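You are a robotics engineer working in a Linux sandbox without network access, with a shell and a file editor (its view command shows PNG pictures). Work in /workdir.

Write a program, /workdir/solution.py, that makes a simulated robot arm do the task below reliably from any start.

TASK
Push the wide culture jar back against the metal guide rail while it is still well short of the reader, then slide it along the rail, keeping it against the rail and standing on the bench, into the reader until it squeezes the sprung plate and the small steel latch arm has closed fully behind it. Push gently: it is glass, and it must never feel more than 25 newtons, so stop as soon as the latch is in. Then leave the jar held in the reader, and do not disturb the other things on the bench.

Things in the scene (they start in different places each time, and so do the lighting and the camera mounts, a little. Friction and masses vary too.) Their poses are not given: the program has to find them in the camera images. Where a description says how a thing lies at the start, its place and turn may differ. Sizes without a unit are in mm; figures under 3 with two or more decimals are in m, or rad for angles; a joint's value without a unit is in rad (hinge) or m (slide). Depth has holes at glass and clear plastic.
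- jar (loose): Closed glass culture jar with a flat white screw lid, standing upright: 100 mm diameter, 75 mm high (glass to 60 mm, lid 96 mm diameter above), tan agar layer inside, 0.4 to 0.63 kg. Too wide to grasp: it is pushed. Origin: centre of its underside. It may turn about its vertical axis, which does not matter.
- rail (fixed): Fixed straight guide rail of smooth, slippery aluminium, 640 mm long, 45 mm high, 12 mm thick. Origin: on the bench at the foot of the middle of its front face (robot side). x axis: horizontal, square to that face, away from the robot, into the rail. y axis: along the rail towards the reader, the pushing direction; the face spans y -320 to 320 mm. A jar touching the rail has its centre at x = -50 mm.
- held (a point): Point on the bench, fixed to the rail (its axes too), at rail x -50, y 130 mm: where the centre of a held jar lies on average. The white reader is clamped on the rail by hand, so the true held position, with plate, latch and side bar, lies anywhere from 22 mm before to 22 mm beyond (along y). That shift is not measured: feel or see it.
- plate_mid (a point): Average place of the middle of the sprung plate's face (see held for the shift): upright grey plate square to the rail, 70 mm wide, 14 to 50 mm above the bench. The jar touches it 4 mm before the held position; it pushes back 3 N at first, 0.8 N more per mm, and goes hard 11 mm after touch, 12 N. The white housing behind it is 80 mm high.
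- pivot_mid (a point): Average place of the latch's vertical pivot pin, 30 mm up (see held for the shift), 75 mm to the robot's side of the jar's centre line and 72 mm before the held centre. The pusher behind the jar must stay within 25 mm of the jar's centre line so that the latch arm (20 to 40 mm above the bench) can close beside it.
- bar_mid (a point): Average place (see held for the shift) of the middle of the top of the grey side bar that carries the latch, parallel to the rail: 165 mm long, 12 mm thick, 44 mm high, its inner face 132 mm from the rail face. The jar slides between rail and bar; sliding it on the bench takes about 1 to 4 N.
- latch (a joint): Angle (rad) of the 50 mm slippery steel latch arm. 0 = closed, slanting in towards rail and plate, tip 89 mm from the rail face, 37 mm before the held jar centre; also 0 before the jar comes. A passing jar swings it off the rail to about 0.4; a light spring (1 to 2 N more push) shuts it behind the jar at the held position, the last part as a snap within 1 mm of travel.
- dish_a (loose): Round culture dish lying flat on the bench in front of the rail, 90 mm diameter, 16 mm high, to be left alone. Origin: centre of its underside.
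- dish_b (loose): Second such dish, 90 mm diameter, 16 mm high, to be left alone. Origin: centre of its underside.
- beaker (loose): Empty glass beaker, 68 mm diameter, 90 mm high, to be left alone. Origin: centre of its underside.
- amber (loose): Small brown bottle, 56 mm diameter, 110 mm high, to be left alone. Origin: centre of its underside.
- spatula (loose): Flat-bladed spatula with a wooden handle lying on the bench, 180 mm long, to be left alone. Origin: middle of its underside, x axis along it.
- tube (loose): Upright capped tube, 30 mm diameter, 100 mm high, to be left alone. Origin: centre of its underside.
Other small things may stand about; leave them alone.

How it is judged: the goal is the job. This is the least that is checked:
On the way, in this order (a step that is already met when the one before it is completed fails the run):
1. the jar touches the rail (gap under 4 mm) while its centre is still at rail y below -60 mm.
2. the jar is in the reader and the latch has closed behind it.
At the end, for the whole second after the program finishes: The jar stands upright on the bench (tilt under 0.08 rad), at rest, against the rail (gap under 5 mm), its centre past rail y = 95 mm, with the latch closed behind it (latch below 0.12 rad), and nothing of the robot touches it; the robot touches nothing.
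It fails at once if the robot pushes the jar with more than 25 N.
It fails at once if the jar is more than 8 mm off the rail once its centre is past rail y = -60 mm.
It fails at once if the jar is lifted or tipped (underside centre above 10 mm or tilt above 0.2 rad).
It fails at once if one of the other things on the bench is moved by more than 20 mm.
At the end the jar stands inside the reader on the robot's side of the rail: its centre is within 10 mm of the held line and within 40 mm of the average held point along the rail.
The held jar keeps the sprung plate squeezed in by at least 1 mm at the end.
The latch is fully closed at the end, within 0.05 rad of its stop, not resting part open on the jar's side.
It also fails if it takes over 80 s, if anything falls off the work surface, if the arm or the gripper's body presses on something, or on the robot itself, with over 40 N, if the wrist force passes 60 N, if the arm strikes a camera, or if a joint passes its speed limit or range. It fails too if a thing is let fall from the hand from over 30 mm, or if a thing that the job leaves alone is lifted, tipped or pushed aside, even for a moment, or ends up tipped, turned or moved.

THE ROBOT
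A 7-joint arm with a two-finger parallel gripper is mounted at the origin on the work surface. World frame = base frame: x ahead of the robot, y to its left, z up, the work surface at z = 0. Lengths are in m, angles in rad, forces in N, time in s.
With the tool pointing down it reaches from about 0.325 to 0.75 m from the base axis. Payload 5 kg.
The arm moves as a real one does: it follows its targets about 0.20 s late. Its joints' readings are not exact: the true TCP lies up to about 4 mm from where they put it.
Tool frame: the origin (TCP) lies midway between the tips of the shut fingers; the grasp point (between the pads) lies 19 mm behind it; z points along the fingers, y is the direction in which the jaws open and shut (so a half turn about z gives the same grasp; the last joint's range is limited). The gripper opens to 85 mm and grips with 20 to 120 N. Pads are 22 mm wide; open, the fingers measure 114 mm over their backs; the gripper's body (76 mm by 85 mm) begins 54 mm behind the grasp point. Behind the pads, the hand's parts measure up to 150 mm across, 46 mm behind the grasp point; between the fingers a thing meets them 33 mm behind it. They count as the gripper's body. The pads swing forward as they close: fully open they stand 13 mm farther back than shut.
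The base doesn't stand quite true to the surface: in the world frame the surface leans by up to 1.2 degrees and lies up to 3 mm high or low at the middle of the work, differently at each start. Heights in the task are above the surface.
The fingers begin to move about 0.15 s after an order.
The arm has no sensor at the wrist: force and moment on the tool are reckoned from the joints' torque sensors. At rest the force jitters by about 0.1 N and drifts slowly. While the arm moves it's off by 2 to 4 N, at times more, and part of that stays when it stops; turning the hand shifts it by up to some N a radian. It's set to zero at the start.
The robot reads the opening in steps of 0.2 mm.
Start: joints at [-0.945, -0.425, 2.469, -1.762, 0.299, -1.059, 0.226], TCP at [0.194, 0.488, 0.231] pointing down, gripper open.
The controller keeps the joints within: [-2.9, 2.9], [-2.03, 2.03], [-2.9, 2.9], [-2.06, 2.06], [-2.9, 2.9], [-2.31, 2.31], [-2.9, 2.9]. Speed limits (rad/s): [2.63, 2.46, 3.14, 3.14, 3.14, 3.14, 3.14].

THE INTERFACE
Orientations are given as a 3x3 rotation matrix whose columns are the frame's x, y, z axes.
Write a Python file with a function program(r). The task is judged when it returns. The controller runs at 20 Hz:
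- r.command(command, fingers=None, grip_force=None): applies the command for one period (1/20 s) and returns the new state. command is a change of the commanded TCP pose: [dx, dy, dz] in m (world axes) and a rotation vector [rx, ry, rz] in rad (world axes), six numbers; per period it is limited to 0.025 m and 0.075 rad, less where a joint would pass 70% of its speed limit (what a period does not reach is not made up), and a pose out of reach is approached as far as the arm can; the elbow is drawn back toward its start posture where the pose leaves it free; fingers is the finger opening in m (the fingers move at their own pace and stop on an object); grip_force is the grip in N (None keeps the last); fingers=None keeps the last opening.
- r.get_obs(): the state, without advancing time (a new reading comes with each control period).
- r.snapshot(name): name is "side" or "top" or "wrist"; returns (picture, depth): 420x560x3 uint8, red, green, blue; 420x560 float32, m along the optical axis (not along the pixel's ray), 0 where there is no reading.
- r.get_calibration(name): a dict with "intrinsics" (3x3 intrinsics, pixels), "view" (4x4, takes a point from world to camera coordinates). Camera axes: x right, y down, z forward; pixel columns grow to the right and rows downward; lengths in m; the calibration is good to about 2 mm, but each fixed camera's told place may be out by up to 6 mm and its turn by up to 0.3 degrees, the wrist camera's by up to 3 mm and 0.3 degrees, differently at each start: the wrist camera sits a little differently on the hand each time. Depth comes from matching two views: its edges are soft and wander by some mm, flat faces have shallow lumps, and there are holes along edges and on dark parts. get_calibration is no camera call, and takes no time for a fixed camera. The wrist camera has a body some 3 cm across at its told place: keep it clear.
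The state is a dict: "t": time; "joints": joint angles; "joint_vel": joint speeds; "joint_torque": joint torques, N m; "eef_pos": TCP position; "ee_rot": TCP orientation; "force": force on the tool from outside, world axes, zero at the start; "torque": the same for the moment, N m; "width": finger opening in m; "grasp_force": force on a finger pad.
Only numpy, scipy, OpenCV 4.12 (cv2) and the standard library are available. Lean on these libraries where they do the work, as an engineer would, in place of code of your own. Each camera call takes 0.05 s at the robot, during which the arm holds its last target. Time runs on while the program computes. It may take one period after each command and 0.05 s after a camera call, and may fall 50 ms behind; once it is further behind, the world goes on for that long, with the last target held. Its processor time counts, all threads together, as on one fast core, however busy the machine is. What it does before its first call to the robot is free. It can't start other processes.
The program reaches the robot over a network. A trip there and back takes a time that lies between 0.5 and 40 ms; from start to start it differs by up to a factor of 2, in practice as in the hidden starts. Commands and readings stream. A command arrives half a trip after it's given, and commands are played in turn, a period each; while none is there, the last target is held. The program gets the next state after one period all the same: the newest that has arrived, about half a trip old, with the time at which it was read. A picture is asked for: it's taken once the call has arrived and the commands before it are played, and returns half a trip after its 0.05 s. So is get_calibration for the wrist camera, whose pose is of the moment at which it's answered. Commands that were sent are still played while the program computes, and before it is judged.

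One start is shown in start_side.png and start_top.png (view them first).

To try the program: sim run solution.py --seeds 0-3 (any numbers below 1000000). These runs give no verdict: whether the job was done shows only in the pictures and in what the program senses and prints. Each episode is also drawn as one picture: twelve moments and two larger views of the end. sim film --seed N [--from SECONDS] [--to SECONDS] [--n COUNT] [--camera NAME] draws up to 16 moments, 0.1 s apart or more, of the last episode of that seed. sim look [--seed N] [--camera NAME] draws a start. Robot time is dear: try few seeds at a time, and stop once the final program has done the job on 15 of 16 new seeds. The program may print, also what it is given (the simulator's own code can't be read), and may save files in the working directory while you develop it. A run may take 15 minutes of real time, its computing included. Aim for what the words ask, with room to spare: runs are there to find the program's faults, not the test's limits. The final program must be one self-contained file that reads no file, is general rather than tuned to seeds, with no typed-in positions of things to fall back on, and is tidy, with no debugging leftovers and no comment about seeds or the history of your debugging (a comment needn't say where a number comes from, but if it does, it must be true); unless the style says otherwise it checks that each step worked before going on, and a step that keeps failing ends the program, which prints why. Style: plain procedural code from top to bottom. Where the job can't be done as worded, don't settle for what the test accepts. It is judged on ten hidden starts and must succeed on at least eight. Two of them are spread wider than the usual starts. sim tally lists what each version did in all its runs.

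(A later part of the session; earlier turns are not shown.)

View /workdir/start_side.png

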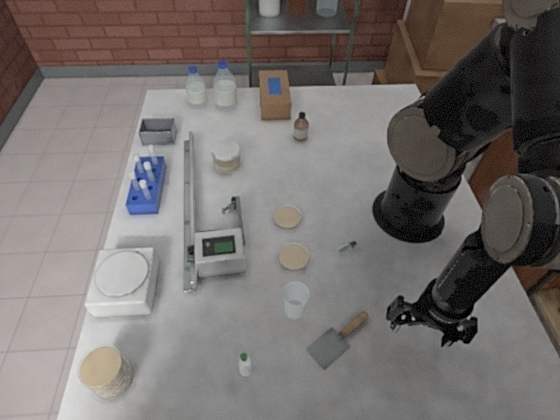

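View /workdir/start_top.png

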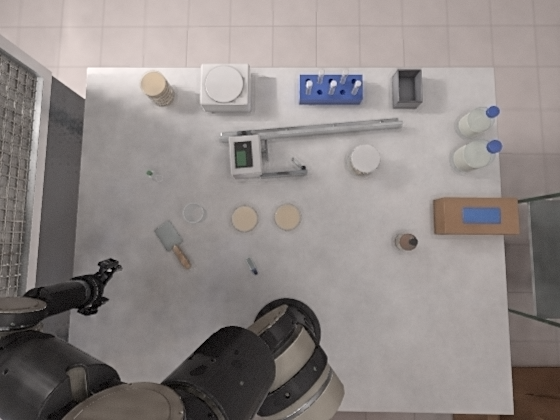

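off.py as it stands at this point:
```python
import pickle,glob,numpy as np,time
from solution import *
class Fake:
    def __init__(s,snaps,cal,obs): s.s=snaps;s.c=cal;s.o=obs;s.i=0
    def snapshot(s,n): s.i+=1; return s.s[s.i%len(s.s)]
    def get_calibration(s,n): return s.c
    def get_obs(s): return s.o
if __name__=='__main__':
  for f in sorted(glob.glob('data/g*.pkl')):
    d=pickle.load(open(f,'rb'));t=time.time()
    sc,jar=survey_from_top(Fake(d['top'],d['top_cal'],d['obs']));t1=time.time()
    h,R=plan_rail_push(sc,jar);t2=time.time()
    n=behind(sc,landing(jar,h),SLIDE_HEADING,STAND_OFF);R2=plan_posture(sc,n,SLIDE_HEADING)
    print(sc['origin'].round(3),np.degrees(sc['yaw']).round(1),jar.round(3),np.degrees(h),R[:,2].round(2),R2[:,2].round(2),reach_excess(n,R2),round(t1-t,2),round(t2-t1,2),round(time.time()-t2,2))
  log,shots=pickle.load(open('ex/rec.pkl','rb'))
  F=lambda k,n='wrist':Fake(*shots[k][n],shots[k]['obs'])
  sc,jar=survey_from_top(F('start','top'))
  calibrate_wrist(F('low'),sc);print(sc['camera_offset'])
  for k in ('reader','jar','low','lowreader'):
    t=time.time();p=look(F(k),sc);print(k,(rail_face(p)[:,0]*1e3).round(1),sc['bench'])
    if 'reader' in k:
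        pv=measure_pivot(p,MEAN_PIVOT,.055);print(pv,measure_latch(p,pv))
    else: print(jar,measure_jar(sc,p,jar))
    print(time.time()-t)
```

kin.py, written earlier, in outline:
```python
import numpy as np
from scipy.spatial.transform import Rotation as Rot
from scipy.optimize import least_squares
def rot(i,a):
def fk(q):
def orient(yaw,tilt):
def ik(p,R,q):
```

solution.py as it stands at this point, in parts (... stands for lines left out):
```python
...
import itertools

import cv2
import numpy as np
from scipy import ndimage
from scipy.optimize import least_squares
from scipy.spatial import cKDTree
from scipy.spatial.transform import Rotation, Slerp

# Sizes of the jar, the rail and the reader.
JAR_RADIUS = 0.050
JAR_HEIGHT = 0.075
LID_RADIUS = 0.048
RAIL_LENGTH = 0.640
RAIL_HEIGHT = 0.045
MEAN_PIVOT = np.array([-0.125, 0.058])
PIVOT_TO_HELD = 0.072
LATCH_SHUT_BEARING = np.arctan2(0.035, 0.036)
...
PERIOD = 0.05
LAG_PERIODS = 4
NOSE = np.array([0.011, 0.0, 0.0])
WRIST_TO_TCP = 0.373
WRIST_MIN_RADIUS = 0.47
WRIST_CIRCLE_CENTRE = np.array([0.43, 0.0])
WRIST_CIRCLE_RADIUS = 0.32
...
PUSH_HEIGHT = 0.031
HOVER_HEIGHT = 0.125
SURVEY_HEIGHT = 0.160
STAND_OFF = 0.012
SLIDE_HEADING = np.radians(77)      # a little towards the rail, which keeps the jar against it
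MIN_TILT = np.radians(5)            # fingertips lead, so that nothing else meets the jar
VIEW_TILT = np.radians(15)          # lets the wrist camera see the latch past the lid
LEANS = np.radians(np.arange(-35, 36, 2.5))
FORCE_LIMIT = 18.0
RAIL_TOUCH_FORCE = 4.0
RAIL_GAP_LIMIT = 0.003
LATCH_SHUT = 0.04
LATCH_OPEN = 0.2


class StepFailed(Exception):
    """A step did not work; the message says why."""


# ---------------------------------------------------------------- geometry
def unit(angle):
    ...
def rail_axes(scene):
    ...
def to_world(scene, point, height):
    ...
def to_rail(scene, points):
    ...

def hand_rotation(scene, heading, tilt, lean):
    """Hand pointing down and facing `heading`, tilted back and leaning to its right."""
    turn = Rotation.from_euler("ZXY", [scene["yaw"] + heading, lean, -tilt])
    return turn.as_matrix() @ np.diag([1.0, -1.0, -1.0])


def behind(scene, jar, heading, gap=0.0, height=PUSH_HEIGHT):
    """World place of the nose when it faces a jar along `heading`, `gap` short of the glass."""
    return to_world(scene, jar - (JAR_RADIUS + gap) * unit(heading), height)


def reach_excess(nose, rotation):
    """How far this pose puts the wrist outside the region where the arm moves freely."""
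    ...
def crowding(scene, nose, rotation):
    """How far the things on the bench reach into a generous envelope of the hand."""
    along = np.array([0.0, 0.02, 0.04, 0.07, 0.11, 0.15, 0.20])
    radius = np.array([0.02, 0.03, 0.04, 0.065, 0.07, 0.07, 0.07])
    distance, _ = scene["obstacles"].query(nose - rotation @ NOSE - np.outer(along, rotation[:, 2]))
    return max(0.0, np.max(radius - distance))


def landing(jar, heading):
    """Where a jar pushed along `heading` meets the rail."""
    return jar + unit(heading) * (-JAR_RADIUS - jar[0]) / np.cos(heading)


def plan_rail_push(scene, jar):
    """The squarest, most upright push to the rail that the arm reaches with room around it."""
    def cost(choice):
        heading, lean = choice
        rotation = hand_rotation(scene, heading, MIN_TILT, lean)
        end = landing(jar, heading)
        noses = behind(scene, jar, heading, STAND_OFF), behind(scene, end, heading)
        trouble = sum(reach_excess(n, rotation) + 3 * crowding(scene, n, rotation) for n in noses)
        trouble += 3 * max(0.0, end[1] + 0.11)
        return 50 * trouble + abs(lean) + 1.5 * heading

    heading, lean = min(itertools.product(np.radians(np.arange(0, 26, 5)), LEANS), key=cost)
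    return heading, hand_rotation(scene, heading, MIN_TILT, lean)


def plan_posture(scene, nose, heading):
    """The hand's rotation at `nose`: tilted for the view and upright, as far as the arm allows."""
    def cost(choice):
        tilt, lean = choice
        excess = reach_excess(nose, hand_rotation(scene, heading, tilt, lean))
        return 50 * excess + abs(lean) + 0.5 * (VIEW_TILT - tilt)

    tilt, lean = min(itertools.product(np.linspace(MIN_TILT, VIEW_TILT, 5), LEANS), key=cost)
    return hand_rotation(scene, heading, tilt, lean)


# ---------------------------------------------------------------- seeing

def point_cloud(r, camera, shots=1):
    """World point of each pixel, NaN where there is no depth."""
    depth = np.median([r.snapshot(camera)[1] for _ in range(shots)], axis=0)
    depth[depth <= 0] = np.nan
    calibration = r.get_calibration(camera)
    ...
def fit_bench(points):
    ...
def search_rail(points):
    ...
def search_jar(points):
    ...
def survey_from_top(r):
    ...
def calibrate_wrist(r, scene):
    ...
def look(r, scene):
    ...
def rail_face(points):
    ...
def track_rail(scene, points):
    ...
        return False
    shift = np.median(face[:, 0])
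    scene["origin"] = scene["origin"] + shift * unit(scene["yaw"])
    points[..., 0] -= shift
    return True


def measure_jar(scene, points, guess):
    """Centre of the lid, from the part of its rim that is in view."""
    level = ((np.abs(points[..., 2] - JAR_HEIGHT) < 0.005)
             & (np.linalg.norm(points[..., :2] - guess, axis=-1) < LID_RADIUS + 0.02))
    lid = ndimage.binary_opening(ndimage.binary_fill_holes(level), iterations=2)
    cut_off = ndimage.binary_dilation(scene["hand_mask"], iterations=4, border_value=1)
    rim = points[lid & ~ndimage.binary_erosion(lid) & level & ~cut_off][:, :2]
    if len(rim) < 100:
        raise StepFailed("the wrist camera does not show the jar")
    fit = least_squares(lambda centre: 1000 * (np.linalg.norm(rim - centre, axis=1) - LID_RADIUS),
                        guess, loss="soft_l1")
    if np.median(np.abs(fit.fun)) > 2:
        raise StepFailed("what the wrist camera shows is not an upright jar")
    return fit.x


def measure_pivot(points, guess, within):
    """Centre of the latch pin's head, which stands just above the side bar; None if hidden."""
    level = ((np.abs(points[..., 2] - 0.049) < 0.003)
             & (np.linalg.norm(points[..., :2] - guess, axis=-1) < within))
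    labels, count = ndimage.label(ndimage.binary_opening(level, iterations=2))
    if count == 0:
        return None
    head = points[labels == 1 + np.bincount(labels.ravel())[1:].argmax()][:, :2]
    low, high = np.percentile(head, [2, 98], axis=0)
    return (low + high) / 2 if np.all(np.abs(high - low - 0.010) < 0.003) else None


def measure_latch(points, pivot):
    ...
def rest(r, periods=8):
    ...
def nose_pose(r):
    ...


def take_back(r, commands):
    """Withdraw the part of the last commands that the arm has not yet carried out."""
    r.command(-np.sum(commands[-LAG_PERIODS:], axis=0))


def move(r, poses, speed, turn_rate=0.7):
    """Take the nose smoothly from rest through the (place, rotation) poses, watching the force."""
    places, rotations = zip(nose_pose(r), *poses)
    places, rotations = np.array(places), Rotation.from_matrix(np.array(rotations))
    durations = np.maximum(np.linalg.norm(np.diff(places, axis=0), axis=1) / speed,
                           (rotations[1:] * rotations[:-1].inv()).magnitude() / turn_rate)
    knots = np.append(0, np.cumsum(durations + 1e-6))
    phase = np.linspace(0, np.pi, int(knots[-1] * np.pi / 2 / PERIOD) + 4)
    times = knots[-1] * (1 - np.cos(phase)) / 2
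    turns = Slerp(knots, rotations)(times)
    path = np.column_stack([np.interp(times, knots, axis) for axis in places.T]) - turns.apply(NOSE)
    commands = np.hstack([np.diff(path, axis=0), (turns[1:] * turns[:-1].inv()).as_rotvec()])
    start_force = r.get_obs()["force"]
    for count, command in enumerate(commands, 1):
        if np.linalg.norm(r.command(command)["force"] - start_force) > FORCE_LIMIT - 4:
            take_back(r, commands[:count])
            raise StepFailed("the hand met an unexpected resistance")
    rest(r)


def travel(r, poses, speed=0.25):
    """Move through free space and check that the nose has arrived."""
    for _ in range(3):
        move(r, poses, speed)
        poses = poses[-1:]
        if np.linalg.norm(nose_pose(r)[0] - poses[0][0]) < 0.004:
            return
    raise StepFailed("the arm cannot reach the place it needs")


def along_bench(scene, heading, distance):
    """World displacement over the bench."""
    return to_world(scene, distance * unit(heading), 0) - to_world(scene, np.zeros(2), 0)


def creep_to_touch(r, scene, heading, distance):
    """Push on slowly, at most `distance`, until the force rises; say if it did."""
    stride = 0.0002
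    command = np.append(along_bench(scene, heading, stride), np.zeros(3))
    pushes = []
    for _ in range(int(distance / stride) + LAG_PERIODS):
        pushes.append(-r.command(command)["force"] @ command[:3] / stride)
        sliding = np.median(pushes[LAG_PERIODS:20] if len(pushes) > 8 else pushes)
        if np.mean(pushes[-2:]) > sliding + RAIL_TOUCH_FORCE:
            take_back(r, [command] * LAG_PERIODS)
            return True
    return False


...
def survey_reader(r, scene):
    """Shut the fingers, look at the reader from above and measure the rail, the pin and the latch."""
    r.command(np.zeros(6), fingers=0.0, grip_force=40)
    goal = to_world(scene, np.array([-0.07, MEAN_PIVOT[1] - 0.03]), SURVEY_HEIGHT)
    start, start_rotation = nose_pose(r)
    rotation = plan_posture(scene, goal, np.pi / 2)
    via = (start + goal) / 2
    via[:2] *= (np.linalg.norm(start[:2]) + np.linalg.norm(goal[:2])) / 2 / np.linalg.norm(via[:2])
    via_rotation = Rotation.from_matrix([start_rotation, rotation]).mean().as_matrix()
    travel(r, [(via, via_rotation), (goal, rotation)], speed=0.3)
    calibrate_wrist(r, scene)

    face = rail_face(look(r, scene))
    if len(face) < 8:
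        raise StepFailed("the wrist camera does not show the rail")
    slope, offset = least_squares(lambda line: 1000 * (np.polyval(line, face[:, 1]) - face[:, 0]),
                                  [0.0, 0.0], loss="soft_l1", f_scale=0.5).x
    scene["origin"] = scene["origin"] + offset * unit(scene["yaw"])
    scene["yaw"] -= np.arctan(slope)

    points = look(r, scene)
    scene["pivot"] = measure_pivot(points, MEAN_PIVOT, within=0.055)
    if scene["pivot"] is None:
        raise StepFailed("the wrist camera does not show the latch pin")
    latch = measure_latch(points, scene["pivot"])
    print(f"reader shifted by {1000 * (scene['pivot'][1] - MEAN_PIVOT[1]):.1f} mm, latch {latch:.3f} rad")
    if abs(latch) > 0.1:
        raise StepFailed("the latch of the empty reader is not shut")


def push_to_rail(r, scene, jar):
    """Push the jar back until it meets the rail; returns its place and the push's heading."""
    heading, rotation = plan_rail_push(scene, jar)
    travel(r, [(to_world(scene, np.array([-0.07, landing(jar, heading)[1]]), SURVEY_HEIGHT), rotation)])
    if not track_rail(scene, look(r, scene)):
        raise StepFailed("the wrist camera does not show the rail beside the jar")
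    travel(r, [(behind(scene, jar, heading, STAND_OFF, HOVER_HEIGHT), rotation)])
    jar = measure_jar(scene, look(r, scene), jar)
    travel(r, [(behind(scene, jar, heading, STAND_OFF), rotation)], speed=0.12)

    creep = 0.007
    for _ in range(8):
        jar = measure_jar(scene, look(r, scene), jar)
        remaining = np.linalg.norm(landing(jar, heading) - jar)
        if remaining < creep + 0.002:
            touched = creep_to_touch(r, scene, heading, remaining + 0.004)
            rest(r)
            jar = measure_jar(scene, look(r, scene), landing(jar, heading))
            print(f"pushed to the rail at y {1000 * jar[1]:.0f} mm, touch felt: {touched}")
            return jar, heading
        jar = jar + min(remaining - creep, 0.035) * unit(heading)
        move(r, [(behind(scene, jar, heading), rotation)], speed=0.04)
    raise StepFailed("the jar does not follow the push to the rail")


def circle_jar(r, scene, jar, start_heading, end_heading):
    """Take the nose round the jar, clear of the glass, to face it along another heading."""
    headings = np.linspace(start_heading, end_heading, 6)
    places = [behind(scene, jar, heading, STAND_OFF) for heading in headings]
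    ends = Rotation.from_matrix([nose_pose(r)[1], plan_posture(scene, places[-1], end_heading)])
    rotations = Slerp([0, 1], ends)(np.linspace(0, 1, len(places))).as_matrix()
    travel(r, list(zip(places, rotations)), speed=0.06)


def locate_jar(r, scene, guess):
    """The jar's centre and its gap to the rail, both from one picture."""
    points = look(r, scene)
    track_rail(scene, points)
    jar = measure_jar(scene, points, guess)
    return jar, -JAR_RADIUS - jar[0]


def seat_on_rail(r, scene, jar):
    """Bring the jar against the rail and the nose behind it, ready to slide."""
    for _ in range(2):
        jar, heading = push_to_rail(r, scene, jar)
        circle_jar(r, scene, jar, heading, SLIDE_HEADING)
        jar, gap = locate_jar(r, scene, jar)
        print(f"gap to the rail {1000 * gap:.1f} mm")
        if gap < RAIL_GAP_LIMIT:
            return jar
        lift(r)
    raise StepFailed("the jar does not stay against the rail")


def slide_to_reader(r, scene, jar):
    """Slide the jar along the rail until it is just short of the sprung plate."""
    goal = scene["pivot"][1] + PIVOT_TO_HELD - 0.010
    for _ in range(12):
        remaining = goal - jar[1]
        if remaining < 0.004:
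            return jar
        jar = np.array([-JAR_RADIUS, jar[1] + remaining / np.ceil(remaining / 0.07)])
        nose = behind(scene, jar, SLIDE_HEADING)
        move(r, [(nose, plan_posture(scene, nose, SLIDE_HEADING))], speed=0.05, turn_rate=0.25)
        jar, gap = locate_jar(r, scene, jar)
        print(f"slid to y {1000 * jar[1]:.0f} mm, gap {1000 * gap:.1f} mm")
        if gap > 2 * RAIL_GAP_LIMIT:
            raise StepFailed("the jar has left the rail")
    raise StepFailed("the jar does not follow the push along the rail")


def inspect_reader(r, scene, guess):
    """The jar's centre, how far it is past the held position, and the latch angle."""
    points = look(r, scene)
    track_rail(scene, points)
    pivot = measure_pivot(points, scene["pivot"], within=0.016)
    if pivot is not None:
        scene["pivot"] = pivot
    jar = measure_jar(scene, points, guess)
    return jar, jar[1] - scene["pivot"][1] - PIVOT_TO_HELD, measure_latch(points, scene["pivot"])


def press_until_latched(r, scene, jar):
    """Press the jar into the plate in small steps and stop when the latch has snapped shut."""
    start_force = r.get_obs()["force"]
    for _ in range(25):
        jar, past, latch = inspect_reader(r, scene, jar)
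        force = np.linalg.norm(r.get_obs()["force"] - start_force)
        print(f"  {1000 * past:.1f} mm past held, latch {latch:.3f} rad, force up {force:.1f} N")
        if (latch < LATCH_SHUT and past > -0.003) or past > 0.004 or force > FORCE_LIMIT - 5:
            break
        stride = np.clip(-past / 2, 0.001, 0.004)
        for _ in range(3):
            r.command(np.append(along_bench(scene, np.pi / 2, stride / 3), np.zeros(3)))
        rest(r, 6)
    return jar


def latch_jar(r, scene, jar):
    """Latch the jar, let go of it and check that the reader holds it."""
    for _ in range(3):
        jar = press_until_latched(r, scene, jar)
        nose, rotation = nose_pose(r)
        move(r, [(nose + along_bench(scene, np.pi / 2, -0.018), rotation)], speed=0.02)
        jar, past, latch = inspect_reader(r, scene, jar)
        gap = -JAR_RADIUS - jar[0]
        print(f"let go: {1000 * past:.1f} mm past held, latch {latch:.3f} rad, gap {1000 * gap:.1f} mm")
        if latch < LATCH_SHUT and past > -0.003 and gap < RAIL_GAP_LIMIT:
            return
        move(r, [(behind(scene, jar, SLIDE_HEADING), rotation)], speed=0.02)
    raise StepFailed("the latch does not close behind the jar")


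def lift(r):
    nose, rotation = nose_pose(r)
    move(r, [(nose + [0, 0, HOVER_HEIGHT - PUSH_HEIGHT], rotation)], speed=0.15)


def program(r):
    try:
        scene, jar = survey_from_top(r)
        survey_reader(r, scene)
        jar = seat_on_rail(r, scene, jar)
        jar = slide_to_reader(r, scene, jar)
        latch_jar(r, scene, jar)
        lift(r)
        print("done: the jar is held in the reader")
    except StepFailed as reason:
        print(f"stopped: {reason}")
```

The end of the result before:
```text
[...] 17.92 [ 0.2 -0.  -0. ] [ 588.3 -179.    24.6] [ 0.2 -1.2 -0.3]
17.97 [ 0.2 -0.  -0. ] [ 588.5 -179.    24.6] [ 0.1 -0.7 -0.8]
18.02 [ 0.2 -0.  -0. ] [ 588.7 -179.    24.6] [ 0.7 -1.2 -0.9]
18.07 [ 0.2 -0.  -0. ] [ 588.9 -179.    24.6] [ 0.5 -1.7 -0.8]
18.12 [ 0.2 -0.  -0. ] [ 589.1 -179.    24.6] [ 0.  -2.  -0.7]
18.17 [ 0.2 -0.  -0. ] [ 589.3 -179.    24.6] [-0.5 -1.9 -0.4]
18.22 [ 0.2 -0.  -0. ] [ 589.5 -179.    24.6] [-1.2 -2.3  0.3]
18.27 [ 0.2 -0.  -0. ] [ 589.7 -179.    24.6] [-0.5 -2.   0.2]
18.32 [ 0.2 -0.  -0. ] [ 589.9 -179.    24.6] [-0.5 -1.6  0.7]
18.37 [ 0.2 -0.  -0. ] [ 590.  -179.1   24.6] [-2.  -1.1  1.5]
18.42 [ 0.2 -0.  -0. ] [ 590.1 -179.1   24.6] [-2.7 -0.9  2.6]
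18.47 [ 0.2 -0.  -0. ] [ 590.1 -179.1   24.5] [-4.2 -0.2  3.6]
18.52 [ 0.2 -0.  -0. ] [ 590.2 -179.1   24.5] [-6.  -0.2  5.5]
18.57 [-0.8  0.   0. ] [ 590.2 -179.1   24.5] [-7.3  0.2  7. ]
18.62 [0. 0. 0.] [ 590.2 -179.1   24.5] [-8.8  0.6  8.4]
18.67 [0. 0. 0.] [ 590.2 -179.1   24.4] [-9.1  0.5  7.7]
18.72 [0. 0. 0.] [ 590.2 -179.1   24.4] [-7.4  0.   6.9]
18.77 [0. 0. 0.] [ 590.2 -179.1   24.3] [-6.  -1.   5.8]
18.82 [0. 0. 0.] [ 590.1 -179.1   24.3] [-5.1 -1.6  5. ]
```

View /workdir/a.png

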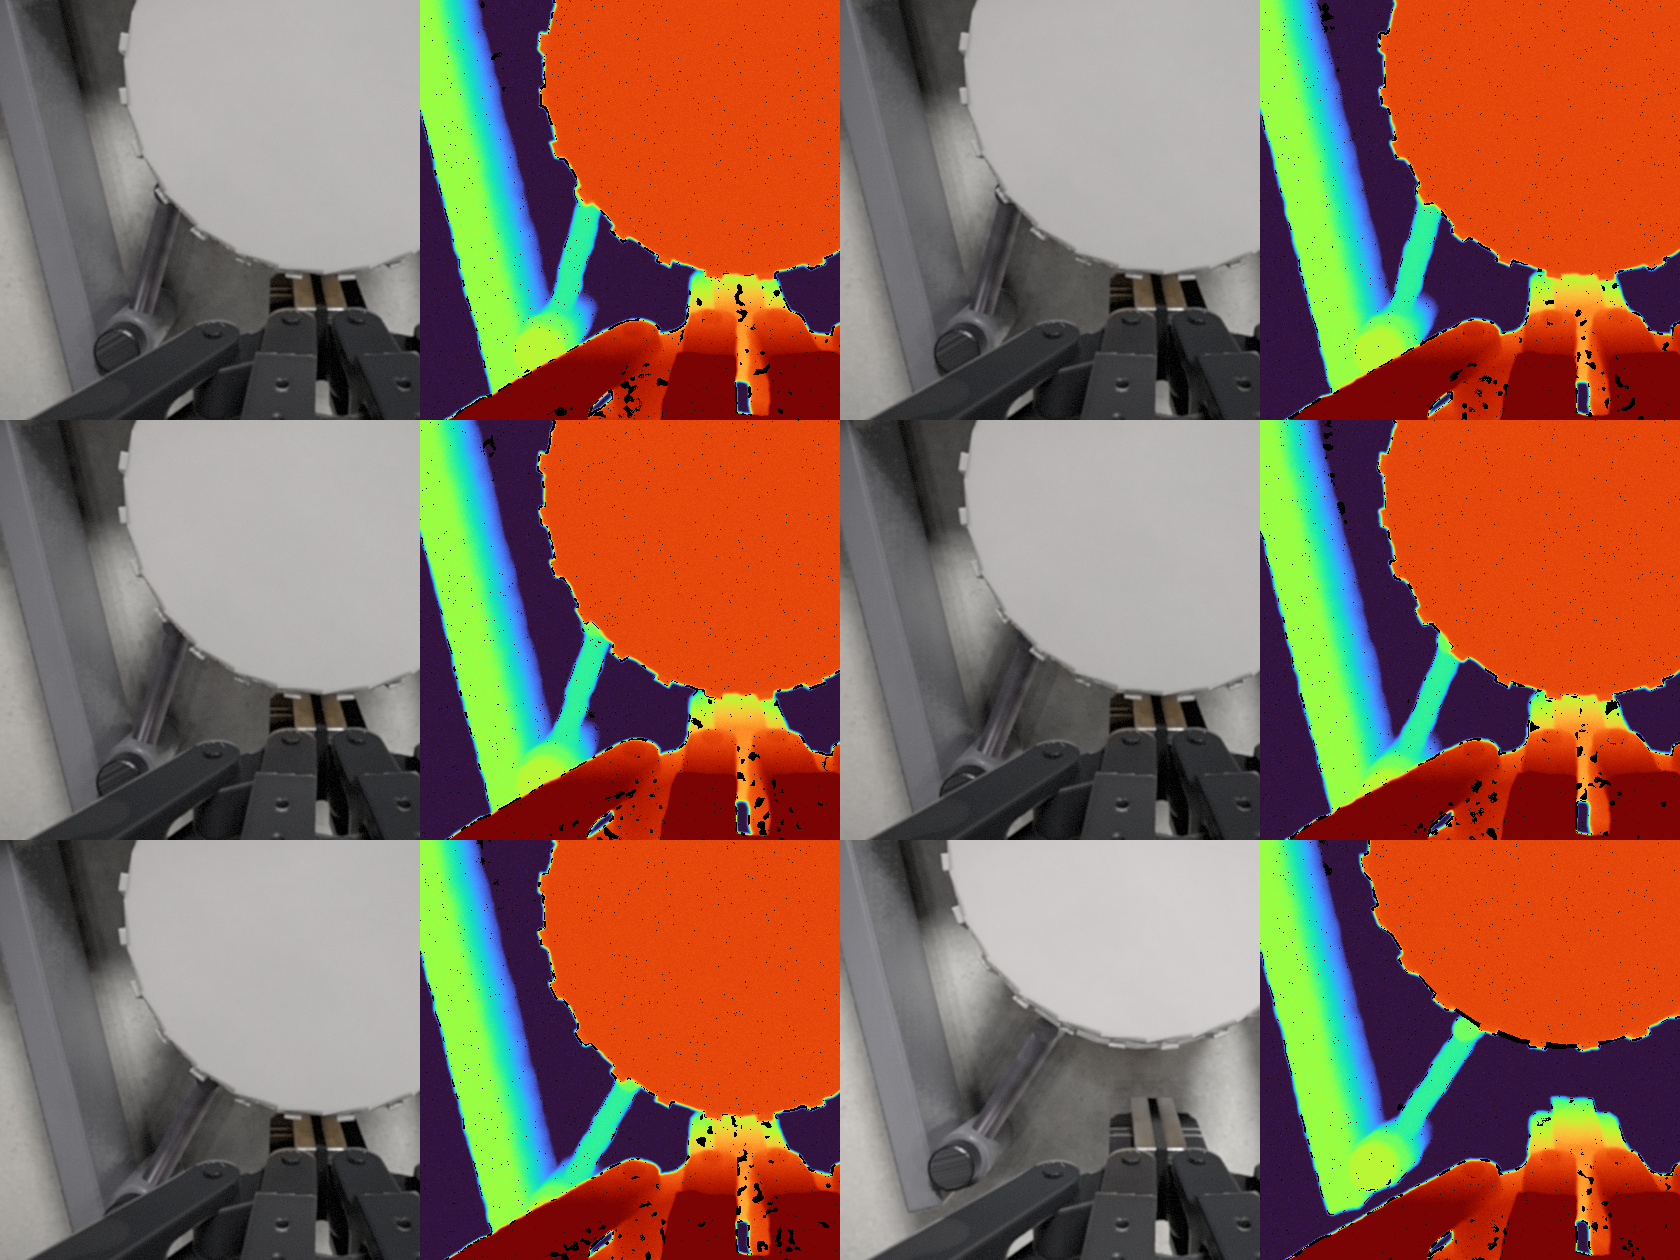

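```bash
cd /workdir; cat > rep.py <<'E'
import pickle,sys,numpy as np,cv2
from solution import *
from off import Fake
for f in sys.argv[1:]:
  log,sh=pickle.load(open(f,'rb'))
  F=lambda k:Fake([(None,sh[k][2]/2e4)],sh[k][3],sh[k][4])
  sc,jar=survey_from_top(F(0)); calibrate_wrist(F(1),sc)
  face=rail_face(look(F(2),sc)); sl,of=np.polyfit(face[:,1],face[:,0],1); sc['origin']=sc['origin']+of*unit(sc['yaw']);sc['yaw']-=np.arctan(sl)
  pv0=measure_pivot(look(F(3),sc),MEAN_PIVOT,.055); print(f,sc['camera_offset'],pv0)
  for k in [2,3]+list(range(len(sh)-9,len(sh))):
    p=look(F(k),sc); ok=track_rail(sc,p)
    level=(abs(p[...,2]-.049)<.003)&(np.linalg.norm(p[...,:2]-pv0,axis=-1)<.016); level=ndimage.binary_opening(level,iterations=2)
    s=''
    if level.sum()>10:
        lo,hi=np.percentile(p[level][:,:2],[2,98],axis=0); s='piv %s size %s cut %d'%((((lo+hi)/2-pv0)*1e3).round(1),((hi-lo)*1e3).round(1),(ndimage.binary_dilation(level,iterations=2)&sc['hand_mask']).any())
    a=p[abs(p[...,2]-.035)<.005][:,:2]-pv0; an=np.arctan2(a[:,1],a[:,0])-LATCH_SHUT_BEARING; rr=np.linalg.norm(a,axis=1)
    m=(rr>.015)&(rr<.042)&(abs(an-.17)<.45)
    if m.sum()>50:
        a0=np.median(an[m]); ax=np.c_[unit(a0+LATCH_SHUT_BEARING),unit(a0+LATCH_SHUT_BEARING+np.pi/2)]; b=a[m]@ax; b=b[abs(b[:,1])<.006]
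        s+=' n %d polar %.3f line %.3f'%(m.sum(),a0,a0+np.polyfit(b[:,0],b[:,1],1)[0])
    n=to_rail(sc,nose_pose(F(k))[0])
    if k>3:
        j=measure_jar(sc,p,n[:2]+.05*unit(SLIDE_HEADING)); s+=' jar %s rel nose %s'%(((j-[-.05,pv0[1]+.072])*1e3).round(1),((j-n[:2])*1e3).round(1))
    print(k,ok,round(n[2]*1e3,1),s)
E
python3 rep.py ex/r6484.pkl ex/r6485.pkl
```

```text
ex/r6484.pkl [-0.00096192  0.00152967  0.        ] [-0.12544251  0.06021168]
2 True 158.0 piv [-0.1  0.6] size [12.1 10.8] cut 0 n 440 polar -0.008 line 0.009
3 True 158.0 piv [-0.  0.] size [12.3 10.9] cut 0 n 446 polar -0.013 line 0.014
13 True 31.0 piv [0.1 0.2] size [13.2 12. ] cut 0 n 545 polar -0.024 line 0.216 jar [  0.3 -75.8] rel nose [11.5 49.2]
14 True 30.6 piv [0.  2.2] size [13.4  9.6] cut 1 n 1722 polar 0.272 line 0.278 jar [ 0.2 -9.9] rel nose [11.5 49.2]
15 True 30.8 piv [-0.2  2.2] size [13.3  9. ] cut 1 n 1728 polar 0.267 line 0.279 jar [ 0.3 -9.6] rel nose [11.6 49.2]
16 True 31.2 piv [-0.9  3.9] size [12.6  6.6] cut 1 n 1714 polar 0.232 line 0.241 jar [ 0.1 -5.9] rel nose [11.2 49.3]
17 True 30.9 piv [-1.4  5.5] size [8.5 4. ] cut 1 n 1762 polar 0.179 line 0.183 jar [ 0.2 -3.5] rel nose [11.4 49. ]
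18 True 30.7 piv [-1.2  6.5] size [5.6 2.2] cut 1 n 1743 polar 0.144 line 0.145 jar [ 0.2 -1.8] rel nose [11.5 49. ]
19 True 30.8  n 1643 polar 0.078 line 0.088 jar [ 0.3 -0.6] rel nose [11.4 49. ]
20 True 30.9  n 1674 polar -0.007 line -0.027 jar [0.2 0.2] rel nose [11.5 49. ]
21 True 30.9 piv [0.2 0.5] size [13.  12.4] cut 0 n 1701 polar -0.017 line -0.005 jar [ 0.3 -0.1] rel nose [11.5 66.4]
ex/r6485.pkl [0.00082642 0.00219381 0.        ] [-0.12569117  0.03820291]
2 True 157.0 piv [-0.1  0.6] size [12.2 11.5] cut 0 n 432 polar -0.034 line -0.005
3 True 157.0 piv [-0.4  0. ] size [12.6 11.5] cut 0 n 429 polar -0.032 line -0.037
12 True 30.8  jar [   1.9 -189.5] rel nose [12.9 47.2]
13 True 31.0  jar [   1.7 -130.7] rel nose [12.6 47.3]
14 True 30.8 piv [ 2.5 -0.1] size [13.  11.7] cut 0 n 549 polar -0.092 line 0.154 jar [  1.8 -72.8] rel nose [12.8 47.1]
15 True 30.9 piv [0.6 1.8] size [13.4  9.4] cut 1 n 1767 polar 0.237 line 0.271 jar [  1.8 -13.3] rel nose [12.7 47.4]
16 True 30.9 piv [0.7 1.7] size [13.   9.1] cut 1 n 1772 polar 0.227 line 0.263 jar [  1.9 -13.2] rel nose [12.7 47.3]
17 True 30.9 piv [0.3 3.6] size [12.3  6.5] cut 1 n 1690 polar 0.206 line 0.215 jar [ 1.7 -9.8] rel nose [12.6 47.4]
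18 True 30.9 piv [-0.2  5.6] size [7.2 2.7] cut 1 n 1678 polar 0.134 line 0.144 jar [ 1.9 -6.2] rel nose [12.7 47.1]
19 True 30.9  n 1644 polar 0.035 line 0.035 jar [ 1.8 -3.2] rel nose [12.6 47. ]
20 True 30.9 piv [0.3 0.4] size [12.7 12.2] cut 0 n 1714 polar -0.048 line -0.041 jar [ 1.5 -3.4] rel nose [13.  64.9]
```

```bash
cd /workdir; python3 - <<'E'
s=open('solution.py').read()
def rep(a,b):
    global s
    assert s.count(a)==1,a
    s=s.replace(a,b)
rep("from scipy.spatial.transform import Rotation, Slerp\n","from scipy.spatial.transform import Rotation, Slerp\nfrom scipy.stats import theilslopes\n")
rep("""FORCE_LIMIT = 18.0
RAIL_TOUCH_FORCE = 4.0
""","""FORCE_RISE_LIMIT = 13.0
RAIL_TOUCH_FORCE = 3.5
""")
rep("""LATCH_SHUT = 0.04
LATCH_OPEN = 0.2
""","""LATCH_SHUT = 0.03
HELD_TOLERANCE = 0.005
""")
rep("""    slope, offset = least_squares(lambda line: 1000 * (np.polyval(line, face[:, 1]) - face[:, 0]),
                                  [0.0, 0.0], loss="soft_l1", f_scale=0.5).x
""","""    slope, offset = theilslopes(face[:, 0], face[:, 1], method="joint")[:2]
""")
rep('''def measure_pivot(points, guess, within):
    """Centre of the latch pin's head, which stands just above the side bar; None if hidden."""
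''','''def measure_pivot(scene, points, guess, within):
    """Centre of the latch pin's head, just above the side bar; None unless it is in full view."""
''')
rep("""    head = points[labels == 1 + np.bincount(labels.ravel())[1:].argmax()][:, :2]
    low, high = np.percentile(head, [2, 98], axis=0)
    return (low + high) / 2 if np.all(np.abs(high - low - 0.010) < 0.003) else None
""","""    head = labels == 1 + np.bincount(labels.ravel())[1:].argmax()
    low, high = np.percentile(points[head][:, :2], [2, 98], axis=0)
    if np.any(head & edge_of_view(scene)) or np.any(np.abs(high - low - 0.012) > 0.004):
        return None
    return (low + high) / 2
""")
rep('''def measure_jar(scene''','''def edge_of_view(scene):
    """Pixels next to the hand or the picture's border, where outlines are cut off."""
    return ndimage.binary_dilation(scene["hand_mask"], iterations=4, border_value=1)


def measure_jar(scene''')
rep("""    cut_off = ndimage.binary_dilation(scene["hand_mask"], iterations=4, border_value=1)
""","")
rep("& ~cut_off]","& ~edge_of_view(scene)]")
rep("measure_pivot(points, MEAN_PIVOT","measure_pivot(scene, points, MEAN_PIVOT")
rep("def move(r, poses, speed, turn_rate=0.7):","def move(r, poses, speed, turn_rate=0.7, force_limit=FORCE_RISE_LIMIT):")
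rep("> FORCE_LIMIT - 4:","> force_limit:")
rep("stride = 0.0002\n","stride = 0.00015\n")
rep('''def along_bench(scene, heading, distance):''','''def back_off(r, distance):
    """Draw the nose straight back from the jar; the force may drop freely on the way."""
    nose, rotation = nose_pose(r)
    facing = rotation[:, 0] * [1, 1, 0]
    move(r, [(nose - distance * facing / np.linalg.norm(facing), rotation)], 0.02, force_limit=np.inf)


def lift(r):
    nose, rotation = nose_pose(r)
    move(r, [(nose + [0, 0, HOVER_HEIGHT - PUSH_HEIGHT], rotation)], speed=0.15)


def along_bench(scene, heading, distance):''')
rep('''def lift(r):
    nose, rotation = nose_pose(r)
    move(r, [(nose + [0, 0, HOVER_HEIGHT - PUSH_HEIGHT], rotation)], speed=0.15)


def program''','def program')
rep('''def plan_rail_push(''','''def rail_viewpoint(scene, jar):
    """World place of the nose from which the wrist camera sees the rail beside a jar."""
    return to_world(scene, np.array([-0.07, jar[1]]), SURVEY_HEIGHT)


def plan_rail_push(''')
rep("""        noses = behind(scene, jar, heading, STAND_OFF), behind(scene, end, heading)
""","""        noses = (rail_viewpoint(scene, end), behind(scene, jar, heading, STAND_OFF),
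                 behind(scene, end, heading))
""")
rep("to_world(scene, np.array([-0.07, landing(jar, heading)[1]]), SURVEY_HEIGHT)","rail_viewpoint(scene, landing(jar, heading))")
rep("goal = to_world(scene, np.array([-0.07, MEAN_PIVOT[1] - 0.03]), SURVEY_HEIGHT)","goal = rail_viewpoint(scene, MEAN_PIVOT[1] - 0.03)")
rep('''def rail_viewpoint(scene, jar):
    """World place of the nose from which the wrist camera sees the rail beside a jar."""
    return to_world(scene, np.array([-0.07, jar[1]]), SURVEY_HEIGHT)''','''def rail_viewpoint(scene, y):
    """World place of the nose from which the wrist camera sees the rail at `y`."""
    return to_world(scene, np.array([-0.07, y]), SURVEY_HEIGHT)''')
rep("rail_viewpoint(scene, end)","rail_viewpoint(scene, end[1])")
rep("rail_viewpoint(scene, landing(jar, heading))","rail_viewpoint(scene, landing(jar, heading)[1])")
a=s.index("def inspect_reader");
s=s[:a]+'''def inspect_reader(r, scene, guess):
    """The jar's centre, how far it is past the held position, and the latch angle."""
    points = look_along_rail(r, scene)
    jar = measure_jar(scene, points, guess)
    return jar, jar[1] - scene["pivot"][1] - PIVOT_TO_HELD, measure_latch(points, scene["pivot"])


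def nudge(r, scene, distance):
    for _ in range(3):
        r.command(np.append(along_bench(scene, np.pi / 2, distance / 3), np.zeros(3)))
    rest(r, 6)


def press_until_latched(r, scene, jar):
    """Press the jar into the plate in small steps and stop when the latch has snapped shut."""
    start_force = r.get_obs()["force"]
    for _ in range(20):
        jar, past, latch = inspect_reader(r, scene, jar)
        force = np.linalg.norm(r.get_obs()["force"] - start_force)
        print(f"  {1000 * past:.1f} mm past held, latch {latch:.3f} rad, force up {force:.1f} N")
        if past > 0.003 or force > FORCE_RISE_LIMIT:
            break
        if latch < LATCH_SHUT and past > -HELD_TOLERANCE:
            nudge(r, scene, 0.0007)     # frees the latch tip, should it still rub on the glass
            break
        nudge(r, scene, np.clip(-past / 2, 0.001, 0.004))
    return jar


def latch_jar(r, scene, jar):
    """Latch the jar, let go of it and check that the reader holds it."""
    for attempt in range(3):
        if attempt:
            move(r, [(behind(scene, jar, SLIDE_HEADING), nose_pose(r)[1])], speed=0.02)
        jar = press_until_latched(r, scene, jar)
        back_off(r, 0.018)
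        jar, past, latch = inspect_reader(r, scene, jar)
        gap = rail_gap(jar)
        print(f"let go: {1000 * past:.1f} mm past held, latch {latch:.3f} rad, gap {1000 * gap:.1f} mm")
        if latch < LATCH_SHUT and abs(past) < HELD_TOLERANCE and gap < RAIL_GAP_LIMIT:
            return
    raise StepFailed("the latch does not close behind the jar")


def program(r):
    try:
        scene, jar = survey_from_top(r)
        survey_reader(r, scene)
        jar = seat_on_rail(r, scene, jar)
        jar = slide_to_reader(r, scene, jar)
        latch_jar(r, scene, jar)
        lift(r)
        print("done: the jar is held in the reader")
    except StepFailed as reason:
        print(f"stopped: {reason}")
        rest(r)
        back_off(r, 0.005)
'''
rep('''def locate_jar(r, scene, guess):
    """The jar's centre and its gap to the rail, both from one picture."""
    points = look(r, scene)
    track_rail(scene, points)
    jar = measure_jar(scene, points, guess)
    return jar, -JAR_RADIUS - jar[0]
''','''def look_along_rail(r, scene):
    """Take a look and bring the rail and the latch pin up to date where they are in view."""
    points = look(r, scene)
    track_rail(scene, points)
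    pivot = measure_pivot(scene, points, scene["pivot"], within=0.018)
    if pivot is not None:
        scene["pivot"] = pivot
    return points
''')
rep('''        jar, gap = locate_jar(r, scene, jar)
        print(f"gap to the rail {1000 * gap:.1f} mm")
        if gap < RAIL_GAP_LIMIT:''','''        jar = measure_jar(scene, look_along_rail(r, scene), jar)
        print(f"gap to the rail {1000 * rail_gap(jar):.1f} mm")
        if rail_gap(jar) < RAIL_GAP_LIMIT:''')
rep('''        jar, gap = locate_jar(r, scene, jar)
        print(f"slid to y {1000 * jar[1]:.0f} mm, gap {1000 * gap:.1f} mm")
        if gap > 2''','''        jar = measure_jar(scene, look_along_rail(r, scene), jar)
        print(f"slid to y {1000 * jar[1]:.0f} mm, gap {1000 * rail_gap(jar):.1f} mm")
        if rail_gap(jar) > 2''')
rep('''    """Slide the jar along the rail until it is just short of the sprung plate."""
    goal = scene["pivot"][1] + PIVOT_TO_HELD - 0.010
    for _ in range(12):
        remaining = goal - jar[1]
''','''    """Slide the jar along the rail until it is a little short of the sprung plate."""
    for _ in range(12):
        remaining = scene["pivot"][1] + PIVOT_TO_HELD - 0.020 - jar[1]
''')
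rep("np.clip(-past / 2, 0.001, 0.004)","np.clip(-past / 2, 0.001, 0.008)")
rep('''def landing(jar, heading):
    """Where a jar pushed along `heading` meets the rail."""
    return jar + unit(heading) * (-JAR_RADIUS - jar[0]) / np.cos(heading)''','''def rail_gap(jar):
    return -JAR_RADIUS - jar[0]


def landing(jar, heading):
    """Where a jar pushed along `heading` meets the rail."""
    return jar + unit(heading) * rail_gap(jar) / np.cos(heading)''')
rep("remaining = np.linalg.norm(landing(jar, heading) - jar)","remaining = rail_gap(jar) / np.cos(heading)")
rep('''    for _ in range(3):
        r.command(np.append(along_bench(scene, np.pi / 2, distance / 3), np.zeros(3)))''','''    """Push a short way along the rail and let the arm settle."""
    periods = 2 + round(distance / 0.001)
    for _ in range(periods):
        r.command(np.append(along_bench(scene, np.pi / 2, distance / periods), np.zeros(3)))''')
open('solution.py','w').write(s)
E
cat > mc.py <<'E'
from solution import *
import kin
from multiprocessing import Pool
def one(seed):
    g=np.random.default_rng(seed)
    sc=dict(bench=np.zeros(3),origin=np.array([g.uniform(.55,.74),g.uniform(-.10,.13)]),yaw=np.radians(g.uniform(-10,10)),obstacles=cKDTree([[9,9,9.]]))
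    jar=np.array([g.uniform(-.15,-.08),g.uniform(-.25,-.13)])
    P=[]
    n=rail_viewpoint(sc,.028);P.append(('surv',n,plan_posture(sc,n,np.pi/2)))
    h,R=plan_rail_push(sc,jar);e=landing(jar,h)
    P+=[('view',rail_viewpoint(sc,e[1]),R),('hov',behind(sc,jar,h,STAND_OFF,HOVER_HEIGHT),R),('down',behind(sc,jar,h,STAND_OFF),R),('rail',behind(sc,e,h),R)]
    pl=[behind(sc,e,x,STAND_OFF) for x in np.linspace(h,SLIDE_HEADING,6)]
    Rs=Slerp([0,1],Rotation.from_matrix([R,plan_posture(sc,pl[-1],SLIDE_HEADING)]))(np.linspace(0,1,6)).as_matrix()
    P+=[('circ%d'%i,a,b) for i,(a,b) in enumerate(zip(pl,Rs))]
    for y in np.linspace(e[1],.13,6)[1:]:
        n=behind(sc,np.array([-.05,y]),SLIDE_HEADING);P.append(('sl',n,plan_posture(sc,n,SLIDE_HEADING)))
    q=np.array([-2.5,-.77,2.6,-1.5,.6,-1,-1.5]);bad=[];prev=None
    for k,n,R in P:
        if prev is not None and k in('view','sl'):
            Rm=Rotation.from_matrix([R,prev[1]]).mean().as_matrix(); q,err=kin.ik((n+prev[0])/2-Rm@NOSE,Rm,q)
            if err>1e-3 or q[1]<-1.3: bad.append((k+'mid',round(err*1e3),round(float(q[1]),2)))
        q,err=kin.ik(n-R@NOSE,R,q);prev=n,R
        if err>1e-3 or q[1]<-1.3 or abs(q[6])>2.8 or abs(q[5])<.25: bad.append((k,round(err*1e3),q.round(2).tolist()))
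    return sc['origin'].round(2),round(np.degrees(sc['yaw'])),to_world(sc,jar,0)[:2].round(2),round(np.degrees(h)),round(e[1],3),np.degrees(np.arccos(-P[-1][2][2,2])).round(),bad
with Pool(4) as p: res=p.map(one,range(120))
for x in res:
    if x[-1]: print(*x)
print(sum(bool(x[-1]) for x in res),max(x[4] for x in res),max(x[5] for x in res))
E
OMP_NUM_THREADS=1 python3 mc.py
```

```text
[ 0.57 -0.05] 6 [ 0.48 -0.29] 0 -0.239 15.0 [('circ4', 0, [-2.9, -1.37, 1.94, -1.73, 1.75, -1.16, -2.74]), ('circ5', 20, [-2.9, -1.31, 2.01, -1.66, 1.67, -1.08, -2.9])]
[ 0.73 -0.05] 7 [ 0.61 -0.26] 0 -0.188 15.0 [('circ5', 17, [-2.9, -1.26, 2.2, -1.48, 1.82, -0.83, -2.9])]
[ 0.71 -0.06] 1 [ 0.59 -0.29] 0 -0.224 15.0 [('circ5', 0, [-2.89, -1.71, 1.65, -1.68, 2.34, -1.41, -2.9])]
[ 0.58 -0.1 ] -6 [ 0.43 -0.34] 0 -0.25 15.0 [('circ3', 0, [-2.9, -1.42, 1.88, -1.9, 1.85, -1.15, -2.46]), ('circ4', 16, [-2.9, -1.48, 1.82, -1.92, 1.97, -1.22, -2.76]), ('circ5', 37, [-2.9, -1.68, 1.65, -1.88, 2.09, -1.43, -2.9]), ('slmid', 11, -1.72), ('sl', 0, [-2.83, -1.65, 1.67, -1.92, 2.04, -1.5, -2.9])]
[ 0.72 -0.08] 3 [ 0.62 -0.26] 0 -0.169 15.0 [('circ5', 22, [-2.9, -1.21, 2.24, -1.55, 1.8, -0.77, -2.9])]
[0.61 0.01] 9 [ 0.57 -0.24] 0 -0.238 15.0 [('circ5', 21, [-2.9, -1.06, 2.35, -1.67, 1.56, -0.72, -2.9])]
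[0.7 0. ] 7 [ 0.63 -0.25] 0 -0.239 15.0 [('circ5', 27, [-2.9, -1.17, 2.28, -1.54, 1.73, -0.75, -2.9])]
[ 0.57 -0.04] -2 [ 0.48 -0.27] 0 -0.231 15.0 [('circ5', 9, [-2.9, -1.09, 2.21, -1.84, 1.61, -0.82, -2.9])]
[ 0.69 -0.1 ] 10 [ 0.62 -0.29] 0 -0.185 15.0 [('circ4', 0, [-2.9, -1.36, 2.03, -1.59, 1.94, -0.99, -2.8]), ('circ5', 20, [-2.9, -1.79, 1.55, -1.62, 2.38, -1.49, -2.9]), ('slmid', 0, -1.63)]
[ 0.63 -0.07] 0 [ 0.5  -0.25] 0 -0.178 15.0 [('circ5', 7, [-2.9, -1.04, 2.34, -1.77, 1.63, -0.69, -2.9])]
[ 0.72 -0.08] 8 [ 0.61 -0.34] 0 -0.24 15.0 [('circ4', 13, [-2.9, -1.58, 1.78, -1.49, 2.11, -1.13, -2.66]), ('circ5', 41, [-2.9, -1.64, 1.72, -1.5, 2.23, -1.21, -2.9]), ('slmid', 15, -1.67), ('sl', 0, [-2.86, -1.71, 1.65, -1.58, 2.32, -1.4, -2.9])]
[ 0.63 -0.05] 8 [ 0.55 -0.26] 0 -0.197 15.0 [('circ5', 31, [-2.9, -1.12, 2.28, -1.63, 1.62, -0.77, -2.9])]
[ 0.61 -0.09] 3 [ 0.49 -0.3 ] 0 -0.209 15.0 [('circ4', 0, [-2.9, -1.34, 1.98, -1.78, 1.87, -1.08, -2.79]), ('circ5', 21, [-2.9, -1.78, 1.54, -1.79, 2.23, -1.58, -2.9])]
[ 0.67 -0.06] 2 [ 0.55 -0.27] 0 -0.206 15.0 [('circ4', 0, [-2.9, -1.08, 2.32, -1.79, 1.86, -0.66, -2.86]), ('circ5', 40, [-2.9, -1.12, 2.28, -1.66, 1.72, -0.71, -2.9])]
[ 0.66 -0.08] -3 [ 0.52 -0.32] 0 -0.245 15.0 [('circ4', 0, [-2.9, -1.3, 2.06, -1.82, 2.03, -0.93, -2.86]), ('circ5', 16, [-2.9, -1.82, 1.58, -1.86, 2.41, -1.53, -2.9])]
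[ 0.73 -0.02] 6 [ 0.64 -0.24] 0 -0.215 15.0 [('circ5', 6, [-2.9, -1.19, 2.29, -1.51, 1.76, -0.74, -2.9])]
[ 0.72 -0.06] 2 [ 0.6  -0.26] 0 -0.188 15.0 [('circ5', 12, [-2.9, -1.17, 2.28, -1.59, 1.77, -0.73, -2.9])]
17 -0.114 15.0
```

```bash
cd /workdir; python3 - <<'E'
s=open('solution.py').read()
def rep(a,b):
    global s
    assert s.count(a)==1,a
    s=s.replace(a,b)
a=s.index("def plan_posture");b=s.index("# ---------------------------------------------------------------- seeing")
s=s[:a]+'''def plan_slide(scene, jar, gap=0.0, height=PUSH_HEIGHT):
    """Heading and hand rotation behind a jar on the rail: upright and tilted, as reach allows.

    A hand that leans left also turns towards the rail, or the last joint would run out of range.
    """
    def posture(tilt, lean):
        heading = SLIDE_HEADING + min(lean, 0.0)
        return heading, hand_rotation(scene, heading, tilt, lean)

    def cost(choice):
        tilt, lean = choice
        heading, rotation = posture(tilt, lean)
        excess = reach_excess(behind(scene, jar, heading, gap, height), rotation)
        return 50 * excess + abs(lean) + 0.5 * (VIEW_TILT - tilt)

    return posture(*min(itertools.product(np.linspace(MIN_TILT, VIEW_TILT, 5), LEANS), key=cost))


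'''+s[b:]
rep("gap=0.0, height=PUSH_HEIGHT):\n    \"\"\"Heading","gap=0.0):\n    \"\"\"Heading")
rep("behind(scene, jar, heading, gap, height), rotation)","behind(scene, jar, heading, gap), rotation)")
rep("rotation = plan_posture(scene, goal, np.pi / 2)","rotation = hand_rotation(scene, np.pi / 2, VIEW_TILT, 0.0)")
rep('''def circle_jar(r, scene, jar, start_heading, end_heading):
    """Take the nose round the jar, clear of the glass, to face it along another heading."""
    headings = np.linspace(start_heading, end_heading, 6)
    places = [behind(scene, jar, heading, STAND_OFF) for heading in headings]
    ends = Rotation.from_matrix([nose_pose(r)[1], plan_posture(scene, places[-1], end_heading)])
''','''def circle_jar(r, scene, jar, start_heading):
    """Take the nose round the jar, clear of the glass, to where the slide begins."""
    end_heading, end_rotation = plan_slide(scene, jar, STAND_OFF)
    headings = np.linspace(start_heading, end_heading, 6)
    places = [behind(scene, jar, heading, STAND_OFF) for heading in headings]
    ends = Rotation.from_matrix([nose_pose(r)[1], end_rotation])
''')
rep("circle_jar(r, scene, jar, heading, SLIDE_HEADING)","circle_jar(r, scene, jar, heading)")
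rep('''        nose = behind(scene, jar, SLIDE_HEADING)
        move(r, [(nose, plan_posture(scene, nose, SLIDE_HEADING))], speed=0.05, turn_rate=0.25)
''','''        heading, rotation = plan_slide(scene, jar)
        move(r, [(behind(scene, jar, heading), rotation)], speed=0.05, turn_rate=0.25)
''')
rep("LEANS = np.radians(np.arange(-35, 36, 2.5))","LEANS = np.radians(np.arange(-25, 36, 2.5))")
open('solution.py','w').write(s)
s=open('mc.py').read()
rep("plan_posture(sc,n,np.pi/2)","hand_rotation(sc,np.pi/2,VIEW_TILT,0)")
rep("    pl=[behind(sc,e,x,STAND_OFF) for x in np.linspace(h,SLIDE_HEADING,6)]","    h2,R2=plan_slide(sc,e,STAND_OFF)\n    pl=[behind(sc,e,x,STAND_OFF) for x in np.linspace(h,h2,6)]")
rep("plan_posture(sc,pl[-1],SLIDE_HEADING)","R2")
rep("n=behind(sc,np.array([-.05,y]),SLIDE_HEADING);P.append(('sl',n,plan_posture(sc,n,SLIDE_HEADING)))","j=np.array([-.05,y]);h3,R3=plan_slide(sc,j);P.append(('sl',behind(sc,j,h3),R3))")
rep("range(120)","range(240)")
open('mc.py','w').write(s)
E
OMP_NUM_THREADS=1 python3 mc.py
```

```text
[ 0.72 -0.08] 8 [ 0.61 -0.34] 0 -0.24 15.0 [('circ5', 0, [-2.9, -1.34, 2.1, -1.39, 1.6, -0.8, -2.3])]
[ 0.58 -0.1 ] -8 [ 0.4 -0.3] 5 -0.211 15.0 [('hov', 0, [-2.82, -1.5, 1.48, -2.06, 1.56, -1.63, -1.69]), ('down', 10, [-2.9, -1.91, 1.42, -2.06, 1.88, -1.88, -1.69])]
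2 -0.114 15.0
```

```bash
cd /workdir; rm ex/r6*; cat solution.py tail.py > dbg.py; sim run dbg.py --seeds 0-3
```

```text
seed 0: ran (20.98 s, 0.14 s of it while the program computed)
  peaks (forces smoothed over 0.04 s; joint_speed as a share of its limit): {'wrist_N': 11.84, 'joint_speed': 0.36}
  printed:
    reader shifted by 11.2 mm, latch -0.021 rad
    pushed to the rail at y -173 mm, touch felt: True
    stopped: the hand met an unexpected resistance
    /workdir/ex/r9848.pkl t 19.6417
seed 1: ran (23.02 s, 0.15 s of it while the program computed)
  peaks (forces smoothed over 0.04 s; joint_speed as a share of its limit): {'wrist_N': 13.23, 'joint_speed': 0.35}
  printed:
    reader shifted by -17.0 mm, latch -0.031 rad
    pushed to the rail at y -158 mm, touch felt: True
    stopped: the hand met an unexpected resistance
    /workdir/ex/r9849.pkl t 21.6833
seed 2: ran (45.32 s, 0.55 s of it while the program computed)
  peaks (forces smoothed over 0.04 s; joint_speed as a share of its limit): {'wrist_N': 12.06, 'joint_speed': 0.35}
  printed:
    reader shifted by -2.2 mm, latch -0.028 rad
    pushed to the rail at y -210 mm, touch felt: True
    gap to the rail -0.2 mm
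    slid to y -147 mm, gap -0.1 mm
    slid to y -84 mm, gap -0.1 mm
    slid to y -22 mm, gap -0.2 mm
    slid to y 41 mm, gap -0.1 mm
    slid to y 105 mm, gap -0.1 mm
      -22.5 mm past held, latch 0.329 rad, force up 2.2 N
      -14.0 mm past held, latch 0.301 rad, force up 1.8 N
      -6.9 mm past held, latch 0.225 rad, force up 4.8 N
      -4.1 mm past held, latch 0.176 rad, force up 5.5 N
      -2.7 mm past held, latch 0.142 rad, force up 6.4 N
      -1.5 mm past held, latch 0.100 rad, force up 7.5 N
      -0.5 mm past held, latch -0.005 rad, force up 6.3 N
    let go: -0.9 mm past held, latch -0.015 rad, gap -0.1 mm
    done: the jar is held in the reader
    /workdir/ex/r9850.pkl t 43.95
seed 3: ran (23.54 s, 0.12 s of it while the program computed)
  peaks (forces smoothed over 0.04 s; joint_speed as a share of its limit): {'wrist_N': 11.82, 'joint_speed': 0.36}
  printed:
    reader shifted by -19.3 mm, latch -0.033 rad
    pushed to the rail at y -184 mm, touch felt: True
    stopped: the hand met an unexpected resistance
    /workdir/ex/r9852.pkl t 22.2
seed 0 drawn, picture: /workdir/pics/film_13_0.png
seed 1 drawn, picture: /workdir/pics/film_13_1.png
seed 2 drawn, picture: /workdir/pics/film_13_2.png
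seed 3 drawn, picture: /workdir/pics/film_13_3.png
4 run
```

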